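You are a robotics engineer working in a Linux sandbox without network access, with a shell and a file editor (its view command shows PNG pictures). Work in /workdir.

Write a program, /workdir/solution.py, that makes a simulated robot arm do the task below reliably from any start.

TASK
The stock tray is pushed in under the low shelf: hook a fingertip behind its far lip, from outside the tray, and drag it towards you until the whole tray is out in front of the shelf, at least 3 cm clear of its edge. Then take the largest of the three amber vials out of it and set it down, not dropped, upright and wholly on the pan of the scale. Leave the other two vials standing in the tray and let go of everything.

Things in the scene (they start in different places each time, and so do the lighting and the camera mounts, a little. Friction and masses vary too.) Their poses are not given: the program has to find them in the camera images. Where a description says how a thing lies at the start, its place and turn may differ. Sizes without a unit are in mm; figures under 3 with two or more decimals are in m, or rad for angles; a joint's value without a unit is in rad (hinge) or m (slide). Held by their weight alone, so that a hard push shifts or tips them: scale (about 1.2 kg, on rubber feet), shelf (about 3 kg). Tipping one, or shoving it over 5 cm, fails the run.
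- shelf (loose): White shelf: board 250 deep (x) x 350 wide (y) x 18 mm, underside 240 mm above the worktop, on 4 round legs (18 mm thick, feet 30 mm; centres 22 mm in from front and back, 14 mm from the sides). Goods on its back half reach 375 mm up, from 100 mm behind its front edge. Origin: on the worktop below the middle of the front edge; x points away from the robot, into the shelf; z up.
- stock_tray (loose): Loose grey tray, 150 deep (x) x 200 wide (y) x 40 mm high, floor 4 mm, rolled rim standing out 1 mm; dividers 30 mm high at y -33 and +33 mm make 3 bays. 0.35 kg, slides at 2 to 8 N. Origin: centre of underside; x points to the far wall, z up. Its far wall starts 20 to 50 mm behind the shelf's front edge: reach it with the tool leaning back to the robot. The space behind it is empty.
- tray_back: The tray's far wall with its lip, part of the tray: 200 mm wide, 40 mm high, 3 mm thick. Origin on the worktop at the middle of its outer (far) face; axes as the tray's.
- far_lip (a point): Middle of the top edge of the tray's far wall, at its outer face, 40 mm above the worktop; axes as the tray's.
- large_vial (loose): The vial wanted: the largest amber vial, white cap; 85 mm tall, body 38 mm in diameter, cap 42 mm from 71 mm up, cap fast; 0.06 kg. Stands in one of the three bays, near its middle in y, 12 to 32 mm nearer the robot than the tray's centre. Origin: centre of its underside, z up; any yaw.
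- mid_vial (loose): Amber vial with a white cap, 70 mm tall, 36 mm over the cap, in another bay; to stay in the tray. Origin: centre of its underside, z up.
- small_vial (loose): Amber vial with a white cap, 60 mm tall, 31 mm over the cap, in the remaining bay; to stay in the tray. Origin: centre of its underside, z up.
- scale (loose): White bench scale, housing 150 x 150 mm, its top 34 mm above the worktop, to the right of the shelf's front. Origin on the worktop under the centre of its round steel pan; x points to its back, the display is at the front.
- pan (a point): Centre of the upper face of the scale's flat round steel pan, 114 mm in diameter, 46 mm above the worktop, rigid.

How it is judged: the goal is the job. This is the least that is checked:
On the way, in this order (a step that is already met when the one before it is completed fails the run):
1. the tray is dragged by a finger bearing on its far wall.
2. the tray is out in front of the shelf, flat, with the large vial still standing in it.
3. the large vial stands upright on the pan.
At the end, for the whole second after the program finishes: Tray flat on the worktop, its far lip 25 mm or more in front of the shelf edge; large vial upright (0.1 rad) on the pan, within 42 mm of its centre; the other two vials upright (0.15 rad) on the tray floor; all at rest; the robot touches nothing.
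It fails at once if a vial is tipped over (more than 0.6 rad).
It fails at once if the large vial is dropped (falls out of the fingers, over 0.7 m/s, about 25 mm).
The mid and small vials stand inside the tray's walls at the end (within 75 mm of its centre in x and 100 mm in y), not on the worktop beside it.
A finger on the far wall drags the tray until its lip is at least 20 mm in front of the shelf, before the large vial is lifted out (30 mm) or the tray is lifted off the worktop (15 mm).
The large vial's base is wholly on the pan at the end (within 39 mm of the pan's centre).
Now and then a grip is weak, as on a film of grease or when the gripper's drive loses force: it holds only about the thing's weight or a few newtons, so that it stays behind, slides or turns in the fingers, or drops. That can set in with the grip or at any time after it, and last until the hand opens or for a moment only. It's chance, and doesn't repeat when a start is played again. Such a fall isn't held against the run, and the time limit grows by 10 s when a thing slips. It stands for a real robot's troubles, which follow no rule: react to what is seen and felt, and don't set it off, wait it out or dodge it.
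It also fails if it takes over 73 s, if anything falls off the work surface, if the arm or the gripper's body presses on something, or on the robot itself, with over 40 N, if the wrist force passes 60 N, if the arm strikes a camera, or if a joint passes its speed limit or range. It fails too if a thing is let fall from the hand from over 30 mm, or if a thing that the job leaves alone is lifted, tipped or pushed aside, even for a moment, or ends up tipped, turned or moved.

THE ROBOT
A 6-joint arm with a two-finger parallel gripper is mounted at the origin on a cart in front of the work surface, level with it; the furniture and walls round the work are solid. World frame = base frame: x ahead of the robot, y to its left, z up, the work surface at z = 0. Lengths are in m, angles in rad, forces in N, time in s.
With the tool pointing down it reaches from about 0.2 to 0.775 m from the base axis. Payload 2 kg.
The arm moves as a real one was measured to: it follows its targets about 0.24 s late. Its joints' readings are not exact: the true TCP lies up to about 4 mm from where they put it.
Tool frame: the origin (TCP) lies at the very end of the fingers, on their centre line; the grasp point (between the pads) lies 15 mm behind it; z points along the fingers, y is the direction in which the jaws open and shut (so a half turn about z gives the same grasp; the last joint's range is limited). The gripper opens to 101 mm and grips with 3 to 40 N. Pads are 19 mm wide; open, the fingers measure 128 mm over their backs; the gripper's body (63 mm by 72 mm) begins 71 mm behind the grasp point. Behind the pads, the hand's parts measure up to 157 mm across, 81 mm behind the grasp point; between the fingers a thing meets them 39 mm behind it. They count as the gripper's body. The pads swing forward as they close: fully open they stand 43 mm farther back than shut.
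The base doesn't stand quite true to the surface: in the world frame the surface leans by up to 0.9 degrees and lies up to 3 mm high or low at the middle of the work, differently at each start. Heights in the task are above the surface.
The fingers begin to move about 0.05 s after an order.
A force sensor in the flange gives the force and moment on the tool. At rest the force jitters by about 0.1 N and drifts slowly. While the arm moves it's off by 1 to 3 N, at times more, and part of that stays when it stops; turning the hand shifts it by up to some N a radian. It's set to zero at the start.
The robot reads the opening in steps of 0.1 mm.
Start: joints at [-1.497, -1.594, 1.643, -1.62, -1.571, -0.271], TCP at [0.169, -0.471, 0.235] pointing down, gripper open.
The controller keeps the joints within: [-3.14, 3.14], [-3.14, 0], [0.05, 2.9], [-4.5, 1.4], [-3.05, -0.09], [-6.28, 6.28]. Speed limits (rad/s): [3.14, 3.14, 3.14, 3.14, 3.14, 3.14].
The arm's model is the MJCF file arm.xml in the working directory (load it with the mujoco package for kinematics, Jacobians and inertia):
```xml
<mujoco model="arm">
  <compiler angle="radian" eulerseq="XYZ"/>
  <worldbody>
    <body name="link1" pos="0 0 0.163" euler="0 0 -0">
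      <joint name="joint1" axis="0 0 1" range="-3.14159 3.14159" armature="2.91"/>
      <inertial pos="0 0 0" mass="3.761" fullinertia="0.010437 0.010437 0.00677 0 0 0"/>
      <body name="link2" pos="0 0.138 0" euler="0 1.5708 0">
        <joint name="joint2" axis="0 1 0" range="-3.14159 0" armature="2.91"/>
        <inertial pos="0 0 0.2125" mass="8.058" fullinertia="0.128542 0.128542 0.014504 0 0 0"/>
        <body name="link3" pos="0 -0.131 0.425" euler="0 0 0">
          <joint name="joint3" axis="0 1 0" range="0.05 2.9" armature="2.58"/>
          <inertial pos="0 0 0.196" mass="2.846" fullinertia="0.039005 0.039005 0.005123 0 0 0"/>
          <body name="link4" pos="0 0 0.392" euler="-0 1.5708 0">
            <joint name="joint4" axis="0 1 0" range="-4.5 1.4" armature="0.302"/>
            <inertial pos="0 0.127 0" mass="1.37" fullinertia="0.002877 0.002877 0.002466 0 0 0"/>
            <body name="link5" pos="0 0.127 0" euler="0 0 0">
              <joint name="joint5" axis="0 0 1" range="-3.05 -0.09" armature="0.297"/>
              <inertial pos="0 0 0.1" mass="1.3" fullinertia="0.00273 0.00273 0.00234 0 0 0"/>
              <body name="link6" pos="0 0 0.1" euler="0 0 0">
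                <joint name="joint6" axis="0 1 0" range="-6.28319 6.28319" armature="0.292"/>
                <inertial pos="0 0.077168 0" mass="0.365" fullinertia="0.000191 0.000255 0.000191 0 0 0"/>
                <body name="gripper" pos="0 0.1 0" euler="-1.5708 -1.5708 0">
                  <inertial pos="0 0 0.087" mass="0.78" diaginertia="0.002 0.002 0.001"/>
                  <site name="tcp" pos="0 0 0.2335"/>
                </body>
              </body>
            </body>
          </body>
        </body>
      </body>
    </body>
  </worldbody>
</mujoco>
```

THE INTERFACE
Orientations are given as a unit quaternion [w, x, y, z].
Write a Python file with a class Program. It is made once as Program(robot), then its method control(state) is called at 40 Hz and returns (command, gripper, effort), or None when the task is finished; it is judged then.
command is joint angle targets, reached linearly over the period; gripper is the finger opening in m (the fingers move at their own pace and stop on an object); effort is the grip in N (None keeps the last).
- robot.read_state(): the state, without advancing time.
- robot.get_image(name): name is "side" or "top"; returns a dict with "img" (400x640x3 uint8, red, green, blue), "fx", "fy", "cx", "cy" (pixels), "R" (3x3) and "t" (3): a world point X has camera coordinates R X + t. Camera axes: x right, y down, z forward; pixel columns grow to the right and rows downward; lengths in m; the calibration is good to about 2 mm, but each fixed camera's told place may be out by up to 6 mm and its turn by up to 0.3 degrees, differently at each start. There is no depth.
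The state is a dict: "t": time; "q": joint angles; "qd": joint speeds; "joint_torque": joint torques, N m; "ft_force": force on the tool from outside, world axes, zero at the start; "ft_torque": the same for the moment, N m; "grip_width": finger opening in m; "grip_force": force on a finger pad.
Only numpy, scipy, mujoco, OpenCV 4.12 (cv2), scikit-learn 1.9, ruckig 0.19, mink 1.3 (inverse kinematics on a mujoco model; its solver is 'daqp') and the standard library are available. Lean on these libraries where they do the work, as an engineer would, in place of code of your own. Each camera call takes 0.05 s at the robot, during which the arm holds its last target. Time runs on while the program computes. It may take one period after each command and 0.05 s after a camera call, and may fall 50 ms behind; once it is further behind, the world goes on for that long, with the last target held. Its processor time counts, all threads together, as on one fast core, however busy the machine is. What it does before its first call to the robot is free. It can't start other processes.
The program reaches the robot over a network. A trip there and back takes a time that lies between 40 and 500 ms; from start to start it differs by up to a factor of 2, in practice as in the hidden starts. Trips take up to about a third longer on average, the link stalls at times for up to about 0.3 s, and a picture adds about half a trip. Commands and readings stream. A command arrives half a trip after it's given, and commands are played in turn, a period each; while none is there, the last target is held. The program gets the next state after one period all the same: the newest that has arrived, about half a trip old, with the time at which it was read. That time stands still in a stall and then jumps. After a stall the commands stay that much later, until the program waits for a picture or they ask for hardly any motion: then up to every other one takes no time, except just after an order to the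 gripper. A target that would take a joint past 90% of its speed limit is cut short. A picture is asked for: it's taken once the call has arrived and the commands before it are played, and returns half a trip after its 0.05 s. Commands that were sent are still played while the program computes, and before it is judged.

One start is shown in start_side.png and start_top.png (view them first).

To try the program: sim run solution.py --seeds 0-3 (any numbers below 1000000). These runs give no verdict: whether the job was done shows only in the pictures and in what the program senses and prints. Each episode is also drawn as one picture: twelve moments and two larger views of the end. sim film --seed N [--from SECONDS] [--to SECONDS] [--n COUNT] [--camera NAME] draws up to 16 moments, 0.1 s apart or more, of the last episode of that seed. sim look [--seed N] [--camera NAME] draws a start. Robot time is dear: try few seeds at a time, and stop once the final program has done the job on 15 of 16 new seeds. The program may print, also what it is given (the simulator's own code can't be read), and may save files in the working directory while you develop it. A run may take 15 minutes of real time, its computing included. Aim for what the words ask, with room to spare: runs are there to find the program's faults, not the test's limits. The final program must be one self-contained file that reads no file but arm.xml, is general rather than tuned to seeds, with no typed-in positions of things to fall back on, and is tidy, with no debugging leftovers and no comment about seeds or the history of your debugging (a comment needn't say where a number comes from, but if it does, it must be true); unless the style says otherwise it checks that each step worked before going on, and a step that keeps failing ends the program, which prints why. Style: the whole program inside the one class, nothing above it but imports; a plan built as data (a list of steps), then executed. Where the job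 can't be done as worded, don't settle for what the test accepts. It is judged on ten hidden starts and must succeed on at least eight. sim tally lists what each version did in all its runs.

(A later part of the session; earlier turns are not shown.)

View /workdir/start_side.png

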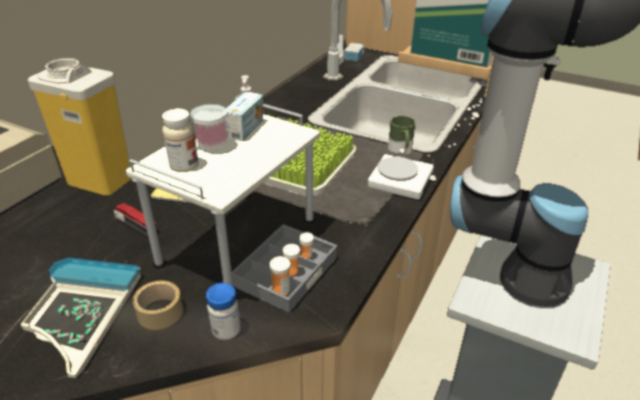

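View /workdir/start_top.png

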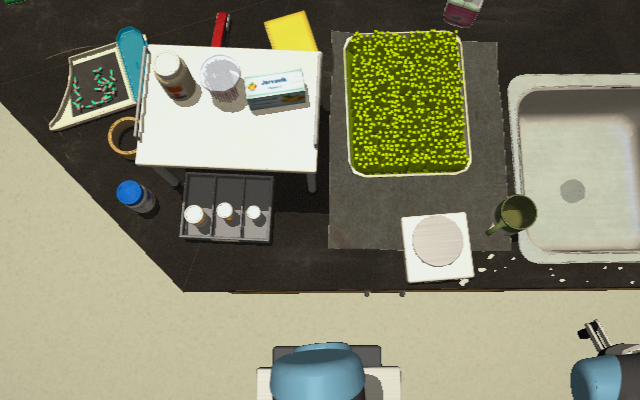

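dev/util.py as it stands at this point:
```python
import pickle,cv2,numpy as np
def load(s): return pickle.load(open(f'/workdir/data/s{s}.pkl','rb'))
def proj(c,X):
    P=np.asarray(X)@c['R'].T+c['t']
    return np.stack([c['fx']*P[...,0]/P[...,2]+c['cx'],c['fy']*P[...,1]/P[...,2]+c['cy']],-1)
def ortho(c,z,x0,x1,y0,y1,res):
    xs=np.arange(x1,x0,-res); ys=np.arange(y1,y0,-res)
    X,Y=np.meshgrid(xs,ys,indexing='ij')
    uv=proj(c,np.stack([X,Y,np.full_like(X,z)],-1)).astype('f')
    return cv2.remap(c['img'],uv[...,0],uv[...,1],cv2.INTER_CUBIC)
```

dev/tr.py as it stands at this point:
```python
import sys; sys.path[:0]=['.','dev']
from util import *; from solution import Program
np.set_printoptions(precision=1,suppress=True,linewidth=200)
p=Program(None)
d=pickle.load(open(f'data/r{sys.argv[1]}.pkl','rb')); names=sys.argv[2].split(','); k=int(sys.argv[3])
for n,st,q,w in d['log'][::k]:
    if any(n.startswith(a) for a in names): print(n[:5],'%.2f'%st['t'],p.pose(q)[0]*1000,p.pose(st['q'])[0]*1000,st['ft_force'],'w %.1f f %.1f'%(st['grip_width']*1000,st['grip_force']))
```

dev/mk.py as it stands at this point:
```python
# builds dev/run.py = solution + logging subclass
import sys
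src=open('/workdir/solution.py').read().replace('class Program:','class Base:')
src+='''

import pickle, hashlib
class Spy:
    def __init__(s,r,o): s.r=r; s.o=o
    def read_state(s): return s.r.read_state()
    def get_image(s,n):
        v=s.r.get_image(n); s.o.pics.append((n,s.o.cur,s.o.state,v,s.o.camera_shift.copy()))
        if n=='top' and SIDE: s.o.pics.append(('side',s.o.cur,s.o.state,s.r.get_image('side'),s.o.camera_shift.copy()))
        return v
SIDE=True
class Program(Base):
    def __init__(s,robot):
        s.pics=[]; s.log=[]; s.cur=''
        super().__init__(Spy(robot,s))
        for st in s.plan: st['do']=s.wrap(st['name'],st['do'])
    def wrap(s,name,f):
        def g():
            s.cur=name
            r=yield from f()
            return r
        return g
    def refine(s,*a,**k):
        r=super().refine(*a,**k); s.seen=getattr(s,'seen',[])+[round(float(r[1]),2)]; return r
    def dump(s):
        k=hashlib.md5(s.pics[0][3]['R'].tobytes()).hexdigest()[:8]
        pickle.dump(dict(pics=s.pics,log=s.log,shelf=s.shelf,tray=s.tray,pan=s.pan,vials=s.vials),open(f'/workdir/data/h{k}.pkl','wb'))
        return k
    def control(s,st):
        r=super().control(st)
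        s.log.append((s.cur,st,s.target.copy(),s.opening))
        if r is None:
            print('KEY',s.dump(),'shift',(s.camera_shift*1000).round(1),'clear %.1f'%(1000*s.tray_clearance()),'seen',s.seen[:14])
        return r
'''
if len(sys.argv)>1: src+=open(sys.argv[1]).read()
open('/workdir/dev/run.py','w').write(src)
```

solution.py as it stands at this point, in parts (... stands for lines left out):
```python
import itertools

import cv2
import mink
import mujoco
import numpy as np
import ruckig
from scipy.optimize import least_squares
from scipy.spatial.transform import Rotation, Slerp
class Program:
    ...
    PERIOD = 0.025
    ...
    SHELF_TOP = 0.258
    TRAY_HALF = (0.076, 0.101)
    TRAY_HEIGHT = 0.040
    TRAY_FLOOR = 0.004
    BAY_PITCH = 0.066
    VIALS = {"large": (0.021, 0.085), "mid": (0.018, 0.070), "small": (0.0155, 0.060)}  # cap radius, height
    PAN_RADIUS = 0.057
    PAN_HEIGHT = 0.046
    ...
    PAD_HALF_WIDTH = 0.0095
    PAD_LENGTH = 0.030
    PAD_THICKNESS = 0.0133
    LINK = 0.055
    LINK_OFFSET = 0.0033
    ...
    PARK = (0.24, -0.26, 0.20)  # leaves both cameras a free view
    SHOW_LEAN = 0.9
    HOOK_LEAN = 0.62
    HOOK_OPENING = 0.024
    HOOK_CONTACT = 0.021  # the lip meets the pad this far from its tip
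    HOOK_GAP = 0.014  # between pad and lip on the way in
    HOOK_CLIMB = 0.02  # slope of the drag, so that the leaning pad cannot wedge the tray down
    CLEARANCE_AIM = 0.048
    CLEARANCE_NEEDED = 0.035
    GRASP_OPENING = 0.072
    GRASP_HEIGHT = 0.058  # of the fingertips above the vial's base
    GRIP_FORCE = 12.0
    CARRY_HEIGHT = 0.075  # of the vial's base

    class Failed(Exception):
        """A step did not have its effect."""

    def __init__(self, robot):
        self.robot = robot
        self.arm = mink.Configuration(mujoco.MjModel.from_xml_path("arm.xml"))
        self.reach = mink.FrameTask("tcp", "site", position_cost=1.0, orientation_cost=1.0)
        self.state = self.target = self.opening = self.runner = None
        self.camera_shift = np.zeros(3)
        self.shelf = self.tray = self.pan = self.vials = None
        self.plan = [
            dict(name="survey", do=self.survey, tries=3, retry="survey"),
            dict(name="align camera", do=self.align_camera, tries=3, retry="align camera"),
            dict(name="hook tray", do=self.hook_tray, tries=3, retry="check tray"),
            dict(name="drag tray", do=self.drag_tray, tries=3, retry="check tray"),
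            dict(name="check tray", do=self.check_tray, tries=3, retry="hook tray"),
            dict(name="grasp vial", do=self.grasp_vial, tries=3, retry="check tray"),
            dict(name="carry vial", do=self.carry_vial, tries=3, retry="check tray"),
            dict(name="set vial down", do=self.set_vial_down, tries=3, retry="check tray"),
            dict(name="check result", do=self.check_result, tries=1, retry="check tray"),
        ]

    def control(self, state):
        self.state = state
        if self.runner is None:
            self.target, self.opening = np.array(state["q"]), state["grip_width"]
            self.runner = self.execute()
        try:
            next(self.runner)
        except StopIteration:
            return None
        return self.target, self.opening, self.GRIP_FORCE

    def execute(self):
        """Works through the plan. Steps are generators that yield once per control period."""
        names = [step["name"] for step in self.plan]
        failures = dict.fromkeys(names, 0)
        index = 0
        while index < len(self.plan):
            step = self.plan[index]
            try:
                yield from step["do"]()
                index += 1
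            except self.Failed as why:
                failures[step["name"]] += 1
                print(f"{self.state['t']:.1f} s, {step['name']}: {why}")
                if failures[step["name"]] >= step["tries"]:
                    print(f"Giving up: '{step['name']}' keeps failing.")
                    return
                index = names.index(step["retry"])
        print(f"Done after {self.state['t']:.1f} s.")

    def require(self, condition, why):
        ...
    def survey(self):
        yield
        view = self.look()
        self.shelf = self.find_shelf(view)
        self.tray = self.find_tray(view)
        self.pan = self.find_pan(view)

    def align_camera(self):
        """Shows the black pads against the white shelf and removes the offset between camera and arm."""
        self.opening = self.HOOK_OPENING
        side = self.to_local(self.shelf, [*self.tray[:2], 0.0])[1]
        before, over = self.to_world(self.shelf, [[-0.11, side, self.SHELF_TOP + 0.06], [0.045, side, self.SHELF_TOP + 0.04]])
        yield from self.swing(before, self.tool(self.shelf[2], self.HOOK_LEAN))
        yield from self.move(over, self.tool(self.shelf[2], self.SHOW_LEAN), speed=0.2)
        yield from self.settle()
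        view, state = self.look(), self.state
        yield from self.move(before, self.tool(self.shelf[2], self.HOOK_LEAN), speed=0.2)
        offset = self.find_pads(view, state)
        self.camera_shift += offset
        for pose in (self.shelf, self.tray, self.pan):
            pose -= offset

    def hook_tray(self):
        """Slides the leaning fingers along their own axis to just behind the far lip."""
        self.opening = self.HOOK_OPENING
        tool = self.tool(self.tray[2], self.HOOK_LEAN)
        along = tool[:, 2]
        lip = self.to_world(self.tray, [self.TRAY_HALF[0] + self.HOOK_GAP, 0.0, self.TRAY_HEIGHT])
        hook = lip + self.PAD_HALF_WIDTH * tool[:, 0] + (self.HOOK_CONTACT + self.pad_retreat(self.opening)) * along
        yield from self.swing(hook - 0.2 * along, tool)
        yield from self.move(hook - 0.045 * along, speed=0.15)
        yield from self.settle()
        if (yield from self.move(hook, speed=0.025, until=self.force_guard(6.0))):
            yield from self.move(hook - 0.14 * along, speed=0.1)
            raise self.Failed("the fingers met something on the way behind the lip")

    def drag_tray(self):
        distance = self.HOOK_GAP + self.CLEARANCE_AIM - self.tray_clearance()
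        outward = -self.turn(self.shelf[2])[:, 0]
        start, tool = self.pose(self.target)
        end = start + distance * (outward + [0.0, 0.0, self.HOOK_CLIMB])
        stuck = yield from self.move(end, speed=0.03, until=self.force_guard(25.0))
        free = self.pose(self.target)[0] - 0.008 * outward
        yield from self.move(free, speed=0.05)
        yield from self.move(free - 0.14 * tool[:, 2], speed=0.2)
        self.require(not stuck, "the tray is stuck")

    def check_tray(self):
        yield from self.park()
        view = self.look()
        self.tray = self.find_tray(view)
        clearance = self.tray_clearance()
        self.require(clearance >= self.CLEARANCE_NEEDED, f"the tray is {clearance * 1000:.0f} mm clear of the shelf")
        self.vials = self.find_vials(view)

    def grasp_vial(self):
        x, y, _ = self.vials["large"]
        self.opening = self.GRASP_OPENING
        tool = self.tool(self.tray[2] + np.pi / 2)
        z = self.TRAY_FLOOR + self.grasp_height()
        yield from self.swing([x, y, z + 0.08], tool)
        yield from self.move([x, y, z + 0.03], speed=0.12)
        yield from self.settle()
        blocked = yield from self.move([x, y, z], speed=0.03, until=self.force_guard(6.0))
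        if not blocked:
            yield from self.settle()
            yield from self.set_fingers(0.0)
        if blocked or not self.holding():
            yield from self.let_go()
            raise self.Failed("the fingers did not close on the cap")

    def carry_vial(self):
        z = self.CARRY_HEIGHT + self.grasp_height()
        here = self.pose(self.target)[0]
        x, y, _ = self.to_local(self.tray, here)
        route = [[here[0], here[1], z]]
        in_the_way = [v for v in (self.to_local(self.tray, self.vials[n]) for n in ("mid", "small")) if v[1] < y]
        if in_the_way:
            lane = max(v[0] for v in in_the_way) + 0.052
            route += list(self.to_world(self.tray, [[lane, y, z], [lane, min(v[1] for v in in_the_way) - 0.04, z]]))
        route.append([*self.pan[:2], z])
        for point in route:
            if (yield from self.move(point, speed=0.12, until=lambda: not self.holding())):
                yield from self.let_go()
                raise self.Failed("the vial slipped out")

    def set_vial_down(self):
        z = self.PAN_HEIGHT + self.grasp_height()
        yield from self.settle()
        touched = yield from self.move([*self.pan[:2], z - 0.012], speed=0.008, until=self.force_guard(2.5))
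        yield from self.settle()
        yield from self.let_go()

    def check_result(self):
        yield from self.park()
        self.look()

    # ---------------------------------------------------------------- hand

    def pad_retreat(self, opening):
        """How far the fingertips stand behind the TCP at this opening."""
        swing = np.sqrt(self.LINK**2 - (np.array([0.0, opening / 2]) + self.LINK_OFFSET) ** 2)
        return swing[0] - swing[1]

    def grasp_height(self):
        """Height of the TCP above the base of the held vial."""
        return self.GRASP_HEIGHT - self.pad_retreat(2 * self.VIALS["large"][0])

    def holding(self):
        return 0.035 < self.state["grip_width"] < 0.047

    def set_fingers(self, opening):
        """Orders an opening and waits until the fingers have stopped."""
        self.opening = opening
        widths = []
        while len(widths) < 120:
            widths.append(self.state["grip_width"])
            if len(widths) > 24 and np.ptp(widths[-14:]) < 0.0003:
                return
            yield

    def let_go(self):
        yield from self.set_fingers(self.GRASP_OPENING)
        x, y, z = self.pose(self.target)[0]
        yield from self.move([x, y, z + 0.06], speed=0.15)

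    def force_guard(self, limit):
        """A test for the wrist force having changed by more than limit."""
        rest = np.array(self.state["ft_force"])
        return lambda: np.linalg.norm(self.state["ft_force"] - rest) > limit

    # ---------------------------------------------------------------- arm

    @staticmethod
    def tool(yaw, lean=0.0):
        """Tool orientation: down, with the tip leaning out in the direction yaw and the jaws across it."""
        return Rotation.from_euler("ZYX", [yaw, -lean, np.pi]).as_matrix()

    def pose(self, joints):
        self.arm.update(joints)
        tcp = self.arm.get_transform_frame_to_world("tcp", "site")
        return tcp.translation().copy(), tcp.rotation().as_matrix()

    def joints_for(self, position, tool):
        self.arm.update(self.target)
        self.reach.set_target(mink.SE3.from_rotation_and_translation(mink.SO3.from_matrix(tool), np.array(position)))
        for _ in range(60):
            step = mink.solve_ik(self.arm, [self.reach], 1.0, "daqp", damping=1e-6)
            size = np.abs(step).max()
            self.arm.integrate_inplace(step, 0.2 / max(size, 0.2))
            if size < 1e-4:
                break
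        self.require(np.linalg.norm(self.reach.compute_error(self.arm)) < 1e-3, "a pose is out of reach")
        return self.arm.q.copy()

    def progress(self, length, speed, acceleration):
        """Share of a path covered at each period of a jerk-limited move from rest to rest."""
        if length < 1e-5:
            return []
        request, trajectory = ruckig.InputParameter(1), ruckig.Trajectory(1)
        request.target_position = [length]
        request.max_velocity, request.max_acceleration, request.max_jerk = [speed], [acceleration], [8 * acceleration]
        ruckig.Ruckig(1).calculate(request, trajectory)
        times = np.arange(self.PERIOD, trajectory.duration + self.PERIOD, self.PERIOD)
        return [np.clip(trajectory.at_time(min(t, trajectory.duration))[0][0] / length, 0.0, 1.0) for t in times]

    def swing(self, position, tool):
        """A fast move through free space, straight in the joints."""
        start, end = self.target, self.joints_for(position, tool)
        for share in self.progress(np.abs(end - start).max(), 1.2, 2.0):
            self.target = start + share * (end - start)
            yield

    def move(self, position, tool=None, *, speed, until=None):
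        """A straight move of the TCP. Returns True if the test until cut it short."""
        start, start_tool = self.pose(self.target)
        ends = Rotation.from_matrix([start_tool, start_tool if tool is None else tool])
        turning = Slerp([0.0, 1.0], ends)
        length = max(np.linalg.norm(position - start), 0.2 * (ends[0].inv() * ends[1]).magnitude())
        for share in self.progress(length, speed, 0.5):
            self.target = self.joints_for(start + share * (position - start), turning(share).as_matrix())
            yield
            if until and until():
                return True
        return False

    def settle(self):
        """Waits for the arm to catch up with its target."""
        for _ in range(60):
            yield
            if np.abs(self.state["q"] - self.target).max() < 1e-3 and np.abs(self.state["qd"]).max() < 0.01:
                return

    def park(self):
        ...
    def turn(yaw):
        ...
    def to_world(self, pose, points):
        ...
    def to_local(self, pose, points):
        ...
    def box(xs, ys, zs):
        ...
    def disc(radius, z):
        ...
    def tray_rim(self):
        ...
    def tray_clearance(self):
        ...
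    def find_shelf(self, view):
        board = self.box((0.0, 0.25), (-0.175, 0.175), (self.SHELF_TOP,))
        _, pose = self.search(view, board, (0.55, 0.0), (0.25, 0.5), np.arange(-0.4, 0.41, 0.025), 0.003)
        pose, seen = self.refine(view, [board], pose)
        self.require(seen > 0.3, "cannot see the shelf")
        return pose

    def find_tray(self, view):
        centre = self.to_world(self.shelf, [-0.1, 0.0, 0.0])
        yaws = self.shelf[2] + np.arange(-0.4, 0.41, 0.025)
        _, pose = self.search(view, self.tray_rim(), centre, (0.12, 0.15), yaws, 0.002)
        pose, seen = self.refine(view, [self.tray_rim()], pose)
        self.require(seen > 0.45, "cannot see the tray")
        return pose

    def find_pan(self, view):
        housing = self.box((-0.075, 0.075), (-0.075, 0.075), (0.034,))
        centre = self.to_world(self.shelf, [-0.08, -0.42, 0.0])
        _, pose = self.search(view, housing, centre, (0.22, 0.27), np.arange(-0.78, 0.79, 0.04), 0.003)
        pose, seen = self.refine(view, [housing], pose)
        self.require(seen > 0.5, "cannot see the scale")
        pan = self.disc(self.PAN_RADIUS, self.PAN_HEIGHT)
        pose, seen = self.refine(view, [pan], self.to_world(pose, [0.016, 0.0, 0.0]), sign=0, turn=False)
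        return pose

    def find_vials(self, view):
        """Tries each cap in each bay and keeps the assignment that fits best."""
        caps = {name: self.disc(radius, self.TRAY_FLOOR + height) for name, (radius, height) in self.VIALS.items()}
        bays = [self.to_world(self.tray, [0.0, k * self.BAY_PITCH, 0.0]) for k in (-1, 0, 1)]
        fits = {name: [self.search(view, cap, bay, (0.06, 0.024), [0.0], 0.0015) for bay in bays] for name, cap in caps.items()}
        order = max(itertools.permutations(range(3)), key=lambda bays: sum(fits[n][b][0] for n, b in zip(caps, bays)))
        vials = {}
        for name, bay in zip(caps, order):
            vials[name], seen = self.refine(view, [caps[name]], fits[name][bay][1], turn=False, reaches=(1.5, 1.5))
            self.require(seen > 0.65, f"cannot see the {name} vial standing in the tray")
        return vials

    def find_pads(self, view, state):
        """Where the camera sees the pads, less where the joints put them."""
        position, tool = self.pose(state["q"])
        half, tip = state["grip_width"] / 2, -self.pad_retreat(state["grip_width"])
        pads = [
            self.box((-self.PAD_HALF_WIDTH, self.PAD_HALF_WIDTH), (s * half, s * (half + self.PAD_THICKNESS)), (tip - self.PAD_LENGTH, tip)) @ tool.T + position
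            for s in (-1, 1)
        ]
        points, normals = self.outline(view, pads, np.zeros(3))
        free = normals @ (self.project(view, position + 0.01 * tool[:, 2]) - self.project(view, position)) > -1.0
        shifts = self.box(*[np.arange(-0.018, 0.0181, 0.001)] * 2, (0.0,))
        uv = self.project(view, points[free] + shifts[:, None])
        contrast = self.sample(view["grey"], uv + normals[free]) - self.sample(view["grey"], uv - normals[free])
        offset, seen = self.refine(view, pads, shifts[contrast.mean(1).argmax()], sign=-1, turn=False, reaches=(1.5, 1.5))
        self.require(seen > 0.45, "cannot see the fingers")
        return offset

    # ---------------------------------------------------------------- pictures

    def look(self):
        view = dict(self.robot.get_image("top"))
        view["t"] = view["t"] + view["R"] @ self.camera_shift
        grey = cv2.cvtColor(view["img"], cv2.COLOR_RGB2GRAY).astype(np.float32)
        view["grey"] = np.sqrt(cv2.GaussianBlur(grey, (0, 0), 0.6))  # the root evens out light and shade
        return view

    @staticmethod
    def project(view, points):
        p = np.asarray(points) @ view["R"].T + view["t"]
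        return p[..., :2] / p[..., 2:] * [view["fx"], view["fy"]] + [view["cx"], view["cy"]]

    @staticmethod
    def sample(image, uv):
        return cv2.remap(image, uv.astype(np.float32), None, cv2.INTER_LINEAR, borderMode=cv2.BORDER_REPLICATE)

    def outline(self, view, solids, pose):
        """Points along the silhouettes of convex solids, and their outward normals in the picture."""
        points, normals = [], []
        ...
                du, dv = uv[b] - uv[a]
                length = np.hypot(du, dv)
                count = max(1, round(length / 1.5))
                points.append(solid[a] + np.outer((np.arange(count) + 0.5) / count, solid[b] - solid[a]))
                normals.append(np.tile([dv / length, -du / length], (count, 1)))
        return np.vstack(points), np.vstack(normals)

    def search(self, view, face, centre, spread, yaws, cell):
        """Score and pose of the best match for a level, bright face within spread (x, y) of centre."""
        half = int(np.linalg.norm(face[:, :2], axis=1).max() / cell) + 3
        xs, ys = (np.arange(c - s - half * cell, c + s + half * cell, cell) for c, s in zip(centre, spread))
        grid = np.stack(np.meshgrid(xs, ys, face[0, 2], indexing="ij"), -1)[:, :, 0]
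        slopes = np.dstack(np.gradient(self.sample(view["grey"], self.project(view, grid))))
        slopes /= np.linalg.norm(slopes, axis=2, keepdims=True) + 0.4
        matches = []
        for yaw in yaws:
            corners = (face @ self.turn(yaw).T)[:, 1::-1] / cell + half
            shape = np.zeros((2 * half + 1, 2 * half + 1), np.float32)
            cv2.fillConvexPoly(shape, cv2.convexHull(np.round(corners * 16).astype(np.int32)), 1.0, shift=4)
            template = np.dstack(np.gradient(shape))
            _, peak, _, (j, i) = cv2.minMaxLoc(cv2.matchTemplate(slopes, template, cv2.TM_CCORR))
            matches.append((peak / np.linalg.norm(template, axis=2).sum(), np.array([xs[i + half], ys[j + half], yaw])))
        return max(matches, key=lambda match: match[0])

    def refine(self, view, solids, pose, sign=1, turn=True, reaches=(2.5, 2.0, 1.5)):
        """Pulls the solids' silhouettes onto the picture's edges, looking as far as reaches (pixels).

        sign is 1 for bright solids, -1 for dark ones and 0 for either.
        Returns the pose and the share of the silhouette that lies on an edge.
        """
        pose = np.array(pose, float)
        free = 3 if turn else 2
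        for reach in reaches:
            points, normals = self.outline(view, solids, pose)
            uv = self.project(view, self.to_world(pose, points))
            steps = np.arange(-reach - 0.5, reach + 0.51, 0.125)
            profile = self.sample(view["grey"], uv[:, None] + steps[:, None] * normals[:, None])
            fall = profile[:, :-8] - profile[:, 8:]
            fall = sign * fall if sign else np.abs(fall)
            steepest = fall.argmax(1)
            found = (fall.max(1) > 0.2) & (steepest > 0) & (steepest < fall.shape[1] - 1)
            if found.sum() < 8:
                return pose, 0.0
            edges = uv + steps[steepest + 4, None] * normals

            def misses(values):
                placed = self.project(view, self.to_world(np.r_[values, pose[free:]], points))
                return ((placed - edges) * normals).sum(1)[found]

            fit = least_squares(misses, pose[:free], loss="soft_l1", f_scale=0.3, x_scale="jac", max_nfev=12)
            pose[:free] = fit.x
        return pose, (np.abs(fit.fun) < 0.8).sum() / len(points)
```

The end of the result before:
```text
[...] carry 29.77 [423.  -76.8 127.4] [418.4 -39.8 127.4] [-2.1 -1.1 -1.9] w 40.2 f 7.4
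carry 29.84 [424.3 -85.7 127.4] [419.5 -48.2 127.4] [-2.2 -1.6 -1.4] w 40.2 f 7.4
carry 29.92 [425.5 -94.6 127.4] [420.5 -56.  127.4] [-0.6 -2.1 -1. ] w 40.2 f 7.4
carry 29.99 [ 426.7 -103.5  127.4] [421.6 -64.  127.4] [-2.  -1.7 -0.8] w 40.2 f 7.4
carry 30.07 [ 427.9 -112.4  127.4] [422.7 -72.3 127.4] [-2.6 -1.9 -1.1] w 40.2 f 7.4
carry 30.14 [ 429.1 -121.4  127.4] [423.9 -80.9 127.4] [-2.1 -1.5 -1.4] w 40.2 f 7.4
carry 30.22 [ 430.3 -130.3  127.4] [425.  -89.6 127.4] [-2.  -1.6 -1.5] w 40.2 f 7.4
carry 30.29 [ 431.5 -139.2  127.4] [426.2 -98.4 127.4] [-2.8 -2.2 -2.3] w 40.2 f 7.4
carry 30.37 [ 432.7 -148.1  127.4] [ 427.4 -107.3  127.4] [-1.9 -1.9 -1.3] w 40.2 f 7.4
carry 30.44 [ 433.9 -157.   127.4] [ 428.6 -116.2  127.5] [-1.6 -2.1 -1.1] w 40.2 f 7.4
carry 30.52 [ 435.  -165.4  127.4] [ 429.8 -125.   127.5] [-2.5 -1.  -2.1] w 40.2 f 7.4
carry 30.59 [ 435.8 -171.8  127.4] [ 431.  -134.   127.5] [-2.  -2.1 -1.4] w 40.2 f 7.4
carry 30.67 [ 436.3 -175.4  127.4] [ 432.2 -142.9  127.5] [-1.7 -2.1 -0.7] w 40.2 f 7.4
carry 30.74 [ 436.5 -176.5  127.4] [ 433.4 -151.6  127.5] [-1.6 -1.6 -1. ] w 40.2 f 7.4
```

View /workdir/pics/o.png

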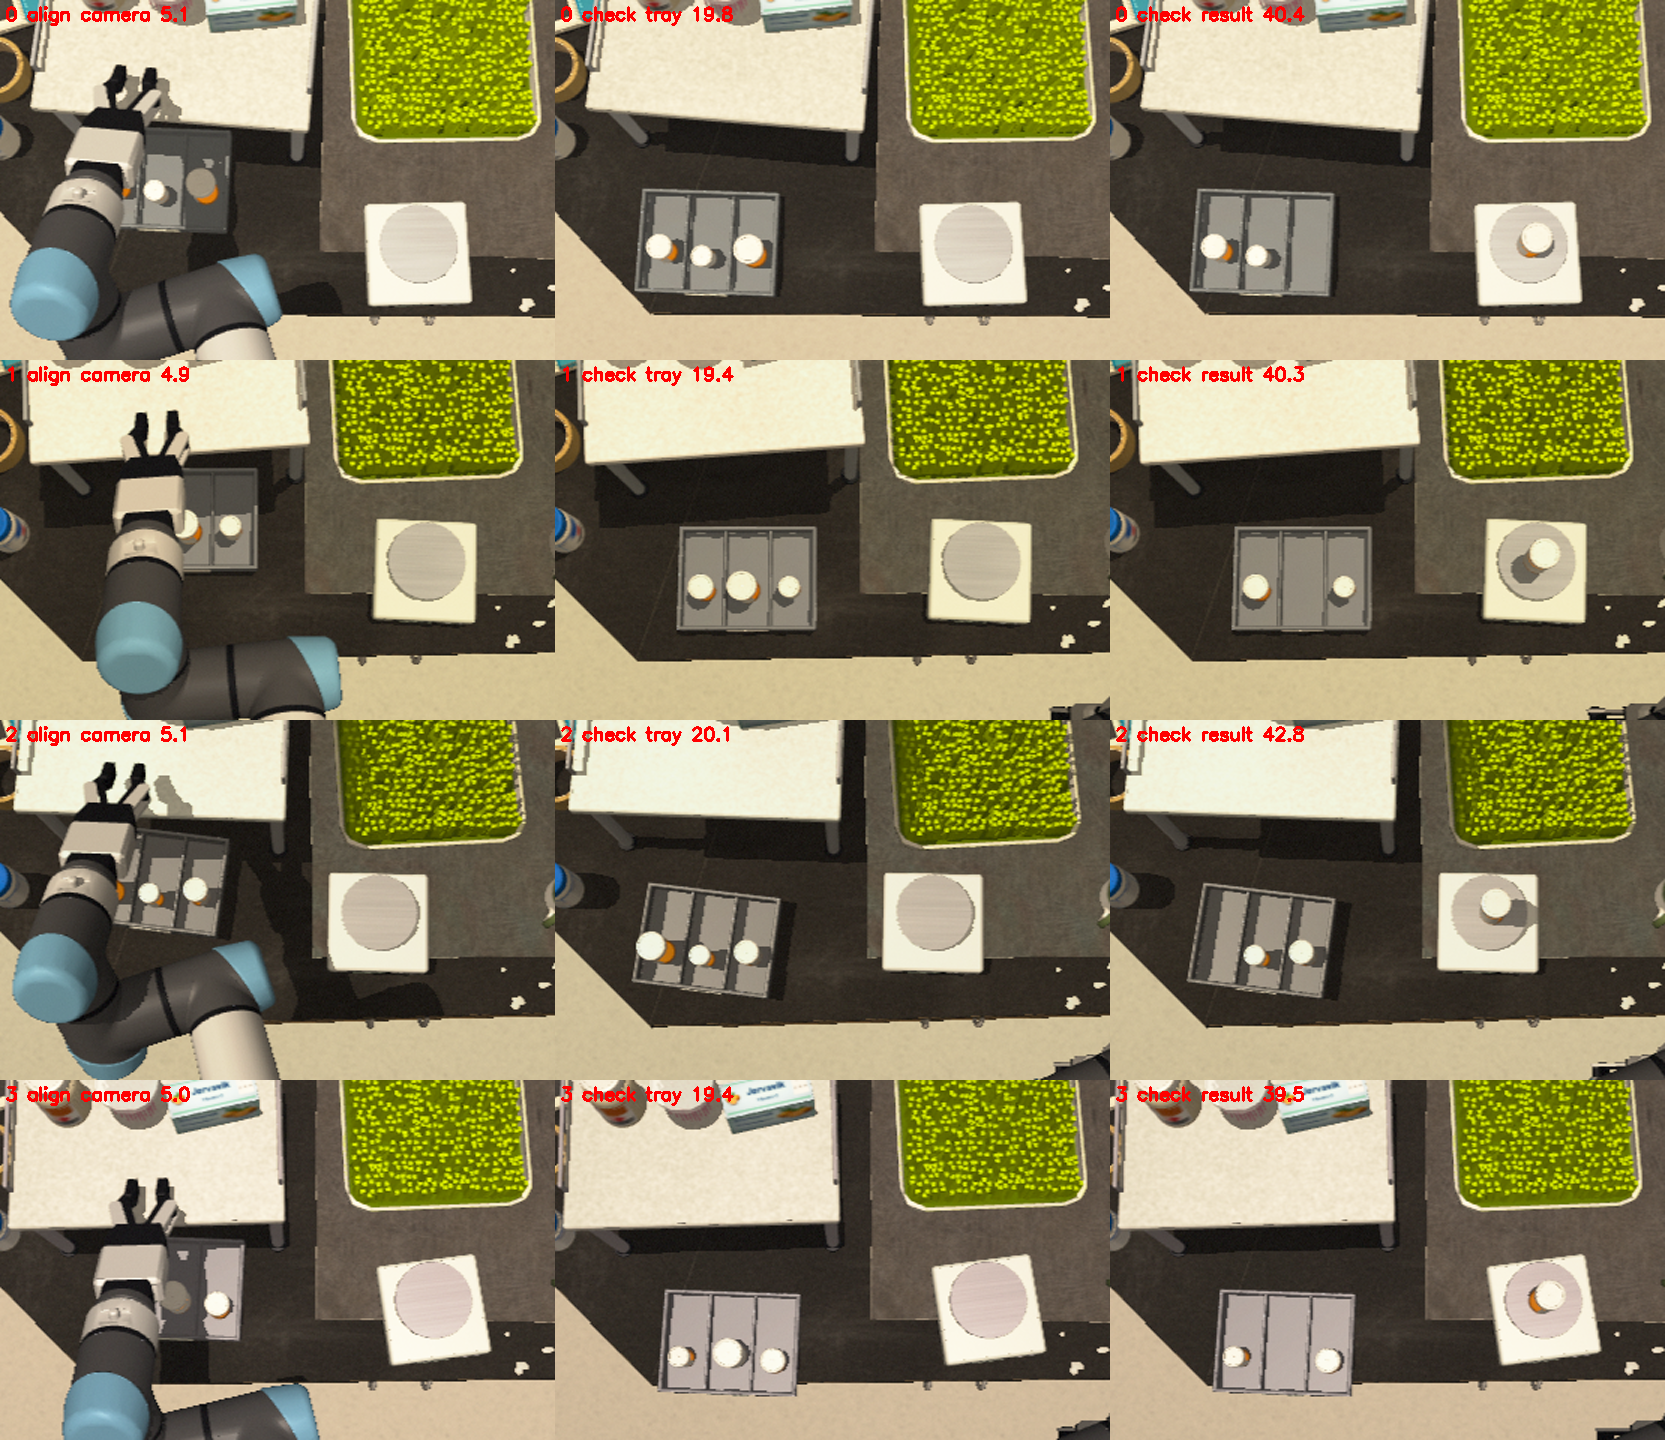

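```bash
cd /workdir; cat > dev/t2.py <<'E'
import sys; sys.path[:0]=['.','dev']
from util import *; from solution import Program
np.set_printoptions(precision=1,suppress=True,linewidth=200)
class R:
    def get_image(s,n): return s.v
ims=[]
for s in sys.argv[1:]:
    d=pickle.load(open(f'data/r{s}.pkl','rb')); r=R(); p=Program(r)
    tops=[x for x in d['pics'] if x[0]=='top']
    _,_,st,r.v,p.camera_shift=tops[-1]; v=p.look()
    cap=p.disc(.021,.131); sc,pose=p.search(v,cap,d['pan'],(.04,.04),[0],.0015); pose,seen=p.refine(v,[cap],pose,turn=False,reaches=(1.5,1.5))
    g=[l[1]['grip_force'] for l in d['log'] if l[0].startswith('carry')]
    print(s,(pose-d['pan'])*1000,sc,seen,min(g),max(g))
    _,_,st,r.v,p.camera_shift=tops[1]; v=p.look()
    keep=[]; o=p.refine
    def rf(view,solids,*a,**k): keep.append(solids); return o(view,solids,*a,**k)
    p.refine=rf; off=p.find_pads(v,st)
    P,n=p.outline(v,keep[0],off); uv=p.project(v,p.to_world(off,P)); c=uv.mean(0).astype(int)-25
    im=cv2.resize(v['img'][c[1]:c[1]+50,c[0]:c[0]+50],None,fx=8,fy=8,interpolation=cv2.INTER_NEAREST)
    for u in uv: cv2.circle(im,tuple(((u-c+.5)*8).astype(int)),2,(255,0,0),-1)
    ims.append(im)
cv2.imwrite('pics/o.png',np.hstack(ims[:4])[:,:,::-1])
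E
python dev/t2.py 0 1 2 3;  python dev/tr.py 3 grasp 1 | tail -22 | cut -c50-120
```

View /workdir/pics/o.png

```text
0 [-0.5 -0.3  0. ] 0.4939915 0.96875 11.69831988354872 11.847093423756405
1 [1.3 0.9 0. ] 0.48173073 1.0 10.901420268435231 11.523323631143967
2 [-0.5 -0.9  0. ] 0.5556028 1.0 11.169444003462559 11.5136846995847
3 [-4.7  2.1  0. ] 0.40639192 1.0 6.635909907636233 7.66945580857282
5] [-2.  -1.5 -0.7] w 68.0 f 0.0
5] [-2.3 -1.3 -0.8] w 64.8 f 0.0
5] [-2.  -1.3 -0.9] w 61.8 f 0.0
5] [-2.4 -1.6 -0.7] w 58.6 f 0.0
5] [-2.2 -1.4 -0.8] w 55.4 f 0.0
5] [-2.6 -1.6 -0.7] w 52.2 f 0.0
5] [-2.4 -1.5 -0.5] w 49.0 f 0.0
5] [-2.3 -1.3 -0.8] w 45.8 f 0.0
4] [-2.4 -1.2 -0.7] w 42.6 f 0.0
5] [-5.1 -2.5 12.1] w 40.2 f 12.1
6] [-3.3 -1.7  4.4] w 40.2 f 11.0
6] [-2.9 -1.6  2.9] w 40.2 f 11.0
6] [-2.8 -1.6  3.1] w 40.2 f 11.0
6] [-3.2 -1.6  3. ] w 40.2 f 11.0
6] [-3.2 -1.4  3.2] w 40.2 f 11.0
6] [-3.  -1.3  3.3] w 40.2 f 11.0
6] [-2.8 -1.7  3.2] w 40.2 f 11.0
6] [-2.4 -1.5 -0.3] w 40.0 f 10.7
5] [-2.8 -1.1  0.1] w 40.0 f 10.3
5] [-2.8 -1.4  0.6] w 40.0 f 10.3
5] [-2.5 -1.2 -0.1] w 40.0 f 8.5
5] [-2.6 -1.1 -0.3] w 40.2 f 7.9
```

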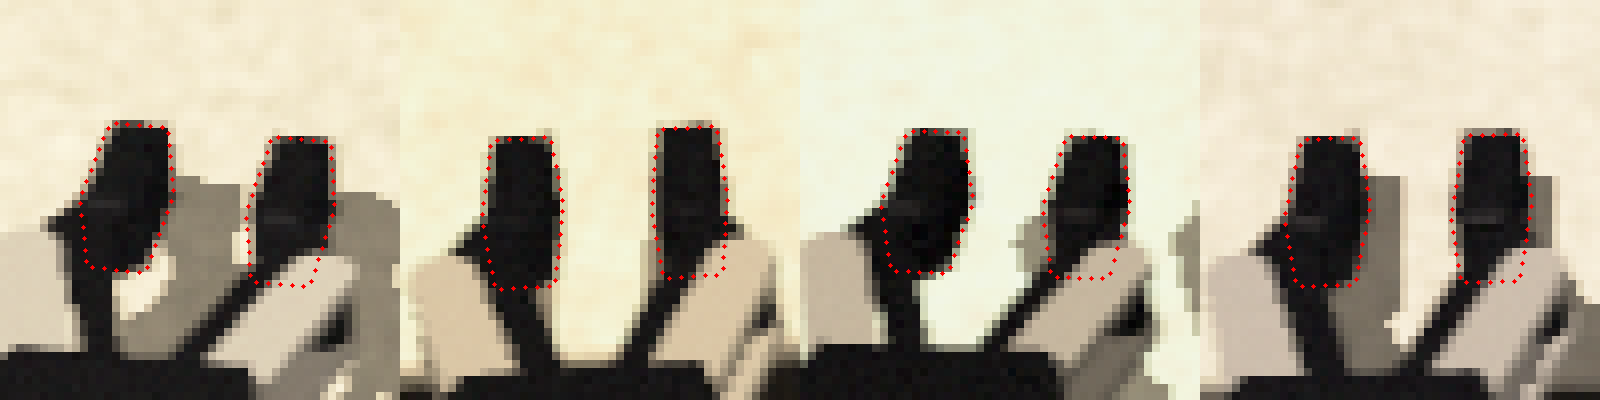

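```bash
cd /workdir; python - <<'E'
t=open('solution.py').read()
def rep(a,b):
    global t
    assert t.count(a)==1,(a,t.count(a)); t=t.replace(a,b)
def between(a,b,new):
    global t
    i=t.index(a); j=t.index(b,i); t=t[:i]+new+t[j:]
rep("import itertools\n","import collections\nimport itertools\n")
rep("""    GRIP_FORCE = 12.0
    CARRY_HEIGHT = 0.075  # of the vial's base
""","""    GRIP_FORCE = 12.0
    FULL_FORCE = 40.0
    CARRY_HEIGHT = 0.075  # of the vial's base
    PAN_TOLERANCE = 0.030
""")
between("        self.state = self.target","    def control",'''        self.state = self.target = self.opening = self.runner = None
        self.effort = self.GRIP_FORCE
        self.forces = collections.deque(maxlen=12)
        self.camera_shift = np.zeros(3)
        self.shelf = self.tray = self.scale = self.pan = None
        self.vial = self.others = None  # base (x, y, z) of the large vial, and of the other two
        self.plan = [
            dict(name="survey", do=self.survey, tries=3, on_failure="survey"),
            dict(name="align camera", do=self.align_camera, tries=3, on_failure="align camera"),
            dict(name="hook tray", do=self.hook_tray, tries=3, on_failure="check tray"),
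            dict(name="drag tray", do=self.drag_tray, tries=2, on_failure="check tray"),
            dict(name="check tray", do=self.check_tray, tries=3, on_failure="hook tray"),
            dict(name="find vials", do=self.locate_vials, tries=3, on_failure="find vials"),
            dict(name="grasp vial", do=self.grasp_vial, tries=3, on_failure="find vial again"),
            dict(name="carry vial", do=self.carry_vial, tries=3, on_failure="find vial again"),
            dict(name="set vial down", do=self.set_vial_down, tries=3, on_failure="find vial again"),
            dict(name="find vial again", do=self.relocate_vial, tries=3, on_failure="find vial again"),
            dict(name="check pan", do=self.check_pan, tries=4, on_failure="grasp vial"),
            dict(name="check the rest", do=self.check_rest, tries=2, on_failure="check the rest"),
        ]

''')
rep("        self.state = state\n","        self.state = state\n        self.forces.append(np.array(state[\"ft_force\"]))\n")
rep("self.opening, self.GRIP_FORCE","self.opening, self.effort")
rep('step["retry"]','step["on_failure"]')
rep("""        yield
        view = self.look()
        self.shelf""","""        yield from self.settle()
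        view = self.look()
        self.shelf""")
rep("        self.pan = self.find_pan(view)\n","        self.scale, self.pan = self.find_scale(view)\n")
rep("(self.shelf, self.tray, self.pan):","(self.shelf, self.tray, self.scale, self.pan):")
rep("end, speed=0.03, until","end, speed=0.04, until")
between("    def check_tray","    # ---------------------------------------------------------------- arm",'''    def check_tray(self):
        yield from self.park()
        self.tray = self.find_tray(self.look())
        clearance = self.tray_clearance()
        self.require(clearance >= self.CLEARANCE_NEEDED, f"the tray is {clearance * 1000:.0f} mm clear of the shelf")

    def locate_vials(self):
        yield from self.park()
        self.vial, *self.others = self.find_vials(self.look(), ["large", "mid", "small"])

    def grasp_vial(self):
        """Takes the vial by its cap, from above."""
        self.opening = self.GRASP_OPENING
        grasp = self.vial + [0.0, 0.0, self.grasp_height()]
        yield from self.swing(grasp + [0.0, 0.0, 0.08], self.tool(self.grasp_yaw()))
        yield from self.move(grasp + [0.0, 0.0, 0.03], speed=0.12)
        yield from self.settle()
        blocked = yield from self.move(grasp, speed=0.035, until=self.force_guard(6.0))
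        if not blocked:
            yield from self.settle()
            yield from self.grip()
            if self.holding() and self.grip_is_weak():
                print(f"{self.state['t']:.1f} s, grasp vial: the grip is weak, taking hold again")
                yield from self.release()
                yield from self.grip()
        if blocked or not self.holding():
            yield from self.withdraw()
            raise self.Failed("the fingers did not close on the cap")

    def carry_vial(self):
        """Keeps the vial low, and takes it round behind the other two rather than over them."""
        z = self.CARRY_HEIGHT + self.grasp_height()
        y = self.to_local(self.tray, self.vial)[1]
        route = [[*self.vial[:2], z]]
        in_the_way = np.array([v for v in self.to_local(self.tray, self.others) if v[1] < y + 0.02])
        if len(in_the_way):
            lane, past = in_the_way[:, 0].max() + 0.052, in_the_way[:, 1].min() - 0.04
            route += list(self.to_world(self.tray, [[lane, y, z], [lane, past, z]]))
        for point in route + [[*self.pan[:2], z]]:
            if (yield from self.move(point, speed=0.12, until=self.vial_lost)):
                yield from self.withdraw()
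                raise self.Failed("the vial slipped out")

    def set_vial_down(self):
        """Lowers the vial until the pan is felt, or until it must be there though a weak grip hides it."""
        level = np.array([*self.pan[:2], self.PAN_HEIGHT + self.grasp_height()])
        yield from self.settle()
        rest = self.force(12)[2]

        def pressing(limit):
            return self.force(3)[2] - rest > limit

        stages = [(0.011, 0.03)] + [(-0.012, 0.006)] * 4
        for height, speed in stages:
            if (yield from self.move(level + [0.0, 0.0, height], speed=speed, until=lambda: self.vial_lost() or pressing(2.0))):
                here, tool = self.pose(self.state["q"])
                self.target = self.joints_for(here - [0.0, 0.0, 0.0007], tool)
                yield from self.pause(0.45)
                if pressing(1.5) or not self.holding():
                    break
        else:
            yield from self.settle()
        held = self.holding()
        yield from self.withdraw()
        self.require(held, "the vial slipped out")

    def relocate_vial(self):
        yield from self.park()
        self.vial = self.find_large_vial(self.look(), self.look("side"))

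    def check_pan(self):
        yield
        miss = np.linalg.norm(self.vial[:2] - self.pan[:2])
        self.require(miss < self.PAN_TOLERANCE, f"the vial stands {miss * 1000:.0f} mm from the middle of the pan")

    def check_rest(self):
        yield
        view = self.look()
        self.tray = self.find_tray(view)
        self.require(self.tray_clearance() >= 0.03, "the tray has moved back towards the shelf")
        self.find_vials(view, ["mid", "small"])

    # ---------------------------------------------------------------- hand

    def pad_retreat(self, opening):
        """How far the fingertips stand behind the TCP at this opening."""
        swing = np.sqrt(self.LINK**2 - (np.array([0.0, opening / 2]) + self.LINK_OFFSET) ** 2)
        return swing[0] - swing[1]

    def grasp_height(self):
        """Height of the TCP above the base of the held vial."""
        return self.GRASP_HEIGHT - self.pad_retreat(2 * self.VIALS["large"][0])

    def grasp_yaw(self):
        """Jaws along the bays, or as near to that as keeps the open fingers off the other vials."""

        def room(turn):
            reach = np.linspace(0.02, self.GRASP_OPENING / 2 + self.PAD_THICKNESS, 4)
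            fingers = self.vial + np.outer(np.r_[reach, -reach], self.turn(self.tray[2] + turn)[:, 0])
            return min(0.042, *(np.linalg.norm((fingers - other)[:, :2], axis=1).min() for other in self.others))

        return self.tray[2] + np.pi / 2 + max(sorted(np.linspace(-1.5, 1.5, 13), key=abs), key=room)

    def holding(self):
        return 0.035 < self.state["grip_width"] < 0.047

    def grip_is_weak(self):
        return self.state["grip_force"] < 0.75 * self.GRIP_FORCE

    def vial_lost(self):
        """Watches the grip: squeezes harder once it weakens, and tells when the vial is gone."""
        if self.grip_is_weak():
            self.effort = self.FULL_FORCE
        return not self.holding()

    def grip(self):
        self.opening = 0.025
        yield from self.pause(2.0, until=lambda: self.state["grip_width"] < 0.047)
        yield from self.pause(0.35)

    def release(self):
        self.opening, self.effort = self.GRASP_OPENING, self.GRIP_FORCE
        yield from self.pause(2.0, until=lambda: self.state["grip_width"] > self.GRASP_OPENING - 0.005)

    def withdraw(self):
        yield from self.release()
        x, y, z = self.pose(self.target)[0]
        yield from self.move([x, y, max(z + 0.02, self.PARK[2] - 0.04)], speed=0.15)

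    def force(self, samples):
        """The wrist force, averaged over the last samples."""
        return np.mean(list(self.forces)[-samples:], axis=0)

    def force_guard(self, limit):
        """A test for the wrist force having changed by more than limit."""
        rest = self.force(6)
        return lambda: np.linalg.norm(self.force(2) - rest) > limit

''')
between("    def settle(self)","    def park",'''    def pause(self, seconds, until=None):
        """Holds still. Time is taken from the readings, so a stalled link does not count as waiting."""
        end = self.state["t"] + seconds
        while self.state["t"] < end:
            yield
            if until and until():
                return

    def settle(self):
        """Waits for the arm to catch up with its target."""
        yield from self.pause(1.5, until=lambda: np.abs(self.state["q"] - self.target).max() < 1e-3)

''')
between("    def find_tray","    def find_pads",'''    def find_tray(self, view):
        """The front side may overhang the worktop and show against the floor, so it is tried without it too."""
        centre = self.to_world(self.shelf, [-0.1, 0.0, 0.0])
        yaws = self.shelf[2] + np.arange(-0.4, 0.41, 0.025)
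        fits = []
        for front in (True, False):
            _, pose = self.search(view, self.tray_rim(), centre, (0.12, 0.15), yaws, 0.002, front=front)
            fits.append(self.refine(view, [self.tray_rim()], pose, front=front))
        pose, seen = max(fits, key=lambda fit: fit[1])
        self.require(seen > 0.5, "cannot see the tray")
        return pose

    def find_scale(self, view):
        """The housing's pose and the pan's centre, which lies 16 mm behind the housing's."""
        housing = self.box((-0.075, 0.075), (-0.075, 0.075), (0.034,))
        centre = self.to_world(self.shelf, [-0.08, -0.42, 0.0])
        _, scale = self.search(view, housing, centre, (0.22, 0.27), np.arange(-0.78, 0.79, 0.04), 0.003)
        scale, seen = self.refine(view, [housing], scale)
        self.require(seen > 0.5, "cannot see the scale")
        rim = self.disc(self.PAN_RADIUS, self.PAN_HEIGHT)
        pan, _ = self.refine(view, [rim], self.to_world(scale, [0.016, 0.0, 0.0]), sign=0, turn=False)
        return scale, pan

    def find_cap(self, view, name, floor, centre, spread):
        """Base of the vial that best fits standing on floor near centre, its match score and its share of outline seen."""
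        radius, height = self.VIALS[name]
        cap = self.disc(radius, floor + height)
        score, pose = self.search(view, cap, centre, spread, [0.0], 0.0015)
        (x, y, _), seen = self.refine(view, [cap], pose, turn=False, reaches=(1.5, 1.5))
        return np.array([x, y, floor]), score, seen

    def find_vials(self, view, names):
        """Tries each of these vials in each bay and returns their bases for the assignment that fits best."""
        bays = [self.to_world(self.tray, [0.0, k * self.BAY_PITCH, 0.0]) for k in (-1, 0, 1)]
        fits = [[self.find_cap(view, name, self.TRAY_FLOOR, bay, (0.06, 0.024)) for bay in bays] for name in names]
        options = ([row[bay] for row, bay in zip(fits, order)] for order in itertools.permutations(range(3), len(names)))
        best = max(options, key=lambda option: sum(score for _, score, _ in option))
        for name, (_, _, seen) in zip(names, best):
            self.require(seen > 0.65, f"cannot see the {name} vial standing in the tray")
        return [base for base, _, _ in best]

    def find_large_vial(self, view, side):
        """Base of the large vial wherever it stands: on the pan, in the tray or on the worktop."""
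        base, _, seen = self.find_cap(view, "large", self.PAN_HEIGHT, self.pan, (0.05, 0.05))
        if seen > 0.4 and self.shows_amber(side, base + [0.0, 0.0, 0.066]):
            return base
        fits = []
        for y in np.arange(self.pan[1] - 0.1, self.tray[1] + 0.15, 0.03):
            base, _, _ = self.find_cap(view, "large", 0.0, ((self.tray[0] + self.pan[0]) / 2, y), (0.14, 0.02))
            in_tray = np.all(np.abs(self.to_local(self.tray, base)[:2]) < self.TRAY_HALF)
            on_scale = np.all(np.abs(self.to_local(self.scale, base)[:2]) < 0.075)
            if not on_scale and all(np.linalg.norm((base - other)[:2]) > 0.03 for other in self.others):
                fits.append(self.find_cap(view, "large", self.TRAY_FLOOR * in_tray, base, (0.005, 0.005)))
        base, _, seen = max(fits, key=lambda fit: fit[1], default=(None, 0.0, 0.0))
        self.require(seen > 0.7, "cannot see the large vial standing anywhere")
        self.require(self.to_local(self.shelf, base)[0] < -0.06, "the vial stands too near the shelf to be taken")
        return base

    def shows_amber(self, view, point):
        patch = cv2.getRectSubPix(view["img"], (15, 15), tuple(self.project(view, point)))
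        return np.count_nonzero(cv2.inRange(cv2.cvtColor(patch, cv2.COLOR_RGB2HSV), (4, 95, 50), (22, 255, 255))) >= 8

''')
rep('''    def look(self):
        view = dict(self.robot.get_image("top"))
        view["t"] = view["t"] + view["R"] @ self.camera_shift
''','''    def look(self, camera="top"):
        view = dict(self.robot.get_image(camera))
        if camera == "top":
            view["t"] = view["t"] + view["R"] @ self.camera_shift
''')
rep('''yaws, cell):
        """Score and pose of the best match for a level, bright face within spread (x, y) of centre."""''','''yaws, cell, front=True):
        """Score and pose of the best match for a level, bright face within spread (x, y) of centre.

        With front false, the side nearest the robot is left out.
        """''')
rep('''            template = np.dstack(np.gradient(shape))
''','''            template = np.dstack(np.gradient(shape))
            if not front:
                template[template[..., 0] > np.abs(template[..., 1])] = 0.0
''')
rep("turn=True, reaches=(2.5, 2.0, 1.5)):","turn=True, front=True, reaches=(2.5, 2.0, 1.5)):")
rep('''            points, normals = self.outline(view, solids, pose)
            uv''','''            points, normals = self.outline(view, solids, pose)
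            if not front:
                behind = points[:, 0] > points[:, 0].min() + 1e-6
                points, normals = points[behind], normals[behind]
            uv''')
open('solution.py','w').write(t)
m=open('dev/mk.py').read().replace("SIDE=True","SIDE=False").replace("vials=s.vials","scale=s.scale,vial=s.vial,others=s.others").replace("'seen',s.seen[:14]","'miss',None if s.vial is None else ((s.vial-s.pan)[:2]*1000).round(1),'grip',np.round([f([l[1]['grip_force'] for l in s.log if l[0][:3] in ('car','set') and l[3]<.03] or [0]) for f in (min,max)],1)")
open('dev/mk.py','w').write(m)
E
cat > dev/t3.py <<'E'
import sys,time; sys.path[:0]=['.','dev']
from util import *; from solution import Program
np.set_printoptions(precision=3,suppress=True,linewidth=200)
class R:
    def get_image(s,n): return s.v
for s in range(16):
    r=R(); p=Program(r); r.v=load(s)['top']; v=p.look(); p.shelf=p.find_shelf(v)
    o=p.refine; L=[]
    def rf(*a,**k): x=o(*a,**k); L.append(x); return x
    p.refine=rf; t=time.process_time(); p.tray=p.find_tray(v); print(s,L,time.process_time()-t); L.clear()
    p.scale,p.pan=p.find_scale(v); print('   ',p.to_local(p.scale,p.pan),L[1][1])
for s in range(4):
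    d=pickle.load(open(f'data/r{s}.pkl','rb')); r=R(); p=Program(r); p.shelf=d['shelf']
    _,_,st,r.v,p.camera_shift=[x for x in d['pics'] if x[0]=='top'][2]; v=p.look()
    o=p.refine; L=[]
    def rf(*a,**k): x=o(*a,**k); L.append(x); return x
    p.refine=rf;p.tray=p.find_tray(v); print(L,p.tray_clearance())
E
python dev/t3.py
```

```text
0 [(array([ 0.523,  0.234, -0.037]), np.float64(0.8625592417061612)), (array([ 0.523,  0.234, -0.037]), np.float64(0.9266666666666666))] 0.30066832600000004
    [ 0.012 -0.001  0.   ] 0.8958333333333334
1 [(array([ 0.521,  0.173, -0.015]), np.float64(0.910377358490566)), (array([ 0.52 ,  0.173, -0.015]), np.float64(1.0))] 0.30039642600000027
    [0.012 0.002 0.   ] 0.84375
2 [(array([ 0.542,  0.232, -0.157]), np.float64(0.8682926829268293)), (array([ 0.541,  0.232, -0.156]), np.float64(0.9452054794520548))] 0.29234092200000017
    [ 0.012 -0.003  0.   ] 0.65625
3 [(array([ 0.461,  0.202, -0.053]), np.float64(0.919431279620853)), (array([ 0.46 ,  0.202, -0.052]), np.float64(1.0))] 0.28790781099999974
    [0.012 0.    0.   ] 0.8541666666666666
4 [(array([ 0.529,  0.178, -0.138]), np.float64(0.8207547169811321)), (array([ 0.529,  0.178, -0.138]), np.float64(1.0))] 0.29605366399999955
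    [0.013 0.    0.   ] 0.6770833333333334
5 [(array([ 0.529,  0.158, -0.131]), np.float64(0.8647342995169082)), (array([ 0.528,  0.158, -0.131]), np.float64(1.0))] 0.3007637160000005
    [0.013 0.002 0.   ] 0.5104166666666666
6 [(array([ 0.53 ,  0.193, -0.052]), np.float64(0.8743961352657005)), (array([ 0.53 ,  0.194, -0.052]), np.float64(0.9795918367346939))] 0.2934777019999997
    [0.015 0.    0.   ] 0.4270833333333333
7 [(array([0.518, 0.231, 0.021]), np.float64(0.8732394366197183)), (array([0.518, 0.231, 0.022]), np.float64(0.9470198675496688))] 0.283120319
    [0.012 0.001 0.   ] 0.875
8 [(array([ 0.517,  0.173, -0.103]), np.float64(0.9134615384615384)), (array([ 0.516,  0.173, -0.103]), np.float64(1.0))] 0.28746879000000014
    [0.014 0.002 0.   ] 0.3854166666666667
9 [(array([0.537, 0.211, 0.124]), np.float64(0.8695652173913043)), (array([0.536, 0.211, 0.124]), np.float64(1.0))] 0.2896829919999995
    [0.014 0.    0.   ] 0.6041666666666666
10 [(array([0.522, 0.144, 0.006]), np.float64(0.8695652173913043)), (array([0.522, 0.144, 0.006]), np.float64(0.9931972789115646))] 0.2910214609999997
    [0.012 0.001 0.   ] 0.84375
11 [(array([ 0.486,  0.221, -0.152]), np.float64(0.8177570093457944)), (array([ 0.486,  0.221, -0.149]), np.float64(1.0))] 0.28859180099999904
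    [ 0.014 -0.001  0.   ] 0.6632653061224489
12 [(array([ 0.51 ,  0.164, -0.131]), np.float64(0.9130434782608695)), (array([ 0.51 ,  0.164, -0.13 ]), np.float64(1.0))] 0.2941066330000002
    [0.014 0.002 0.   ] 0.4270833333333333
13 [(array([ 0.545,  0.229, -0.141]), np.float64(0.8755980861244019)), (array([ 0.544,  0.229, -0.141]), np.float64(1.0))] 0.30191719600000155
    [0.012 0.    0.   ] 0.7291666666666666
14 [(array([0.517, 0.183, 0.106]), np.float64(0.910377358490566)), (array([0.516, 0.183, 0.106]), np.float64(1.0))] 0.2911080419999994
    [0.013 0.001 0.   ] 0.78125
15 [(array([ 0.479,  0.17 , -0.104]), np.float64(0.8591549295774648)), (array([ 0.478,  0.171, -0.103]), np.float64(0.9933774834437086))] 0.2871801610000002
    [0.015 0.    0.   ] 0.42574257425742573
[(array([ 0.424,  0.242, -0.032]), np.float64(0.9116279069767442)), (array([ 0.424,  0.242, -0.031]), np.float64(0.9607843137254902))] 0.04880817078354504
[(array([ 0.438,  0.162, -0.019]), np.float64(1.0)), (array([ 0.438,  0.162, -0.019]), np.float64(1.0))] 0.045683562760176356
[(array([ 0.445,  0.236, -0.153]), np.float64(0.9043062200956937)), (array([ 0.445,  0.236, -0.153]), np.float64(0.9530201342281879))] 0.0481955013739372
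[(array([ 0.387,  0.204, -0.05 ]), np.float64(0.6682242990654206)), (array([ 0.379,  0.204, -0.048]), np.float64(0.9671052631578947))] 0.04584332636333488
```

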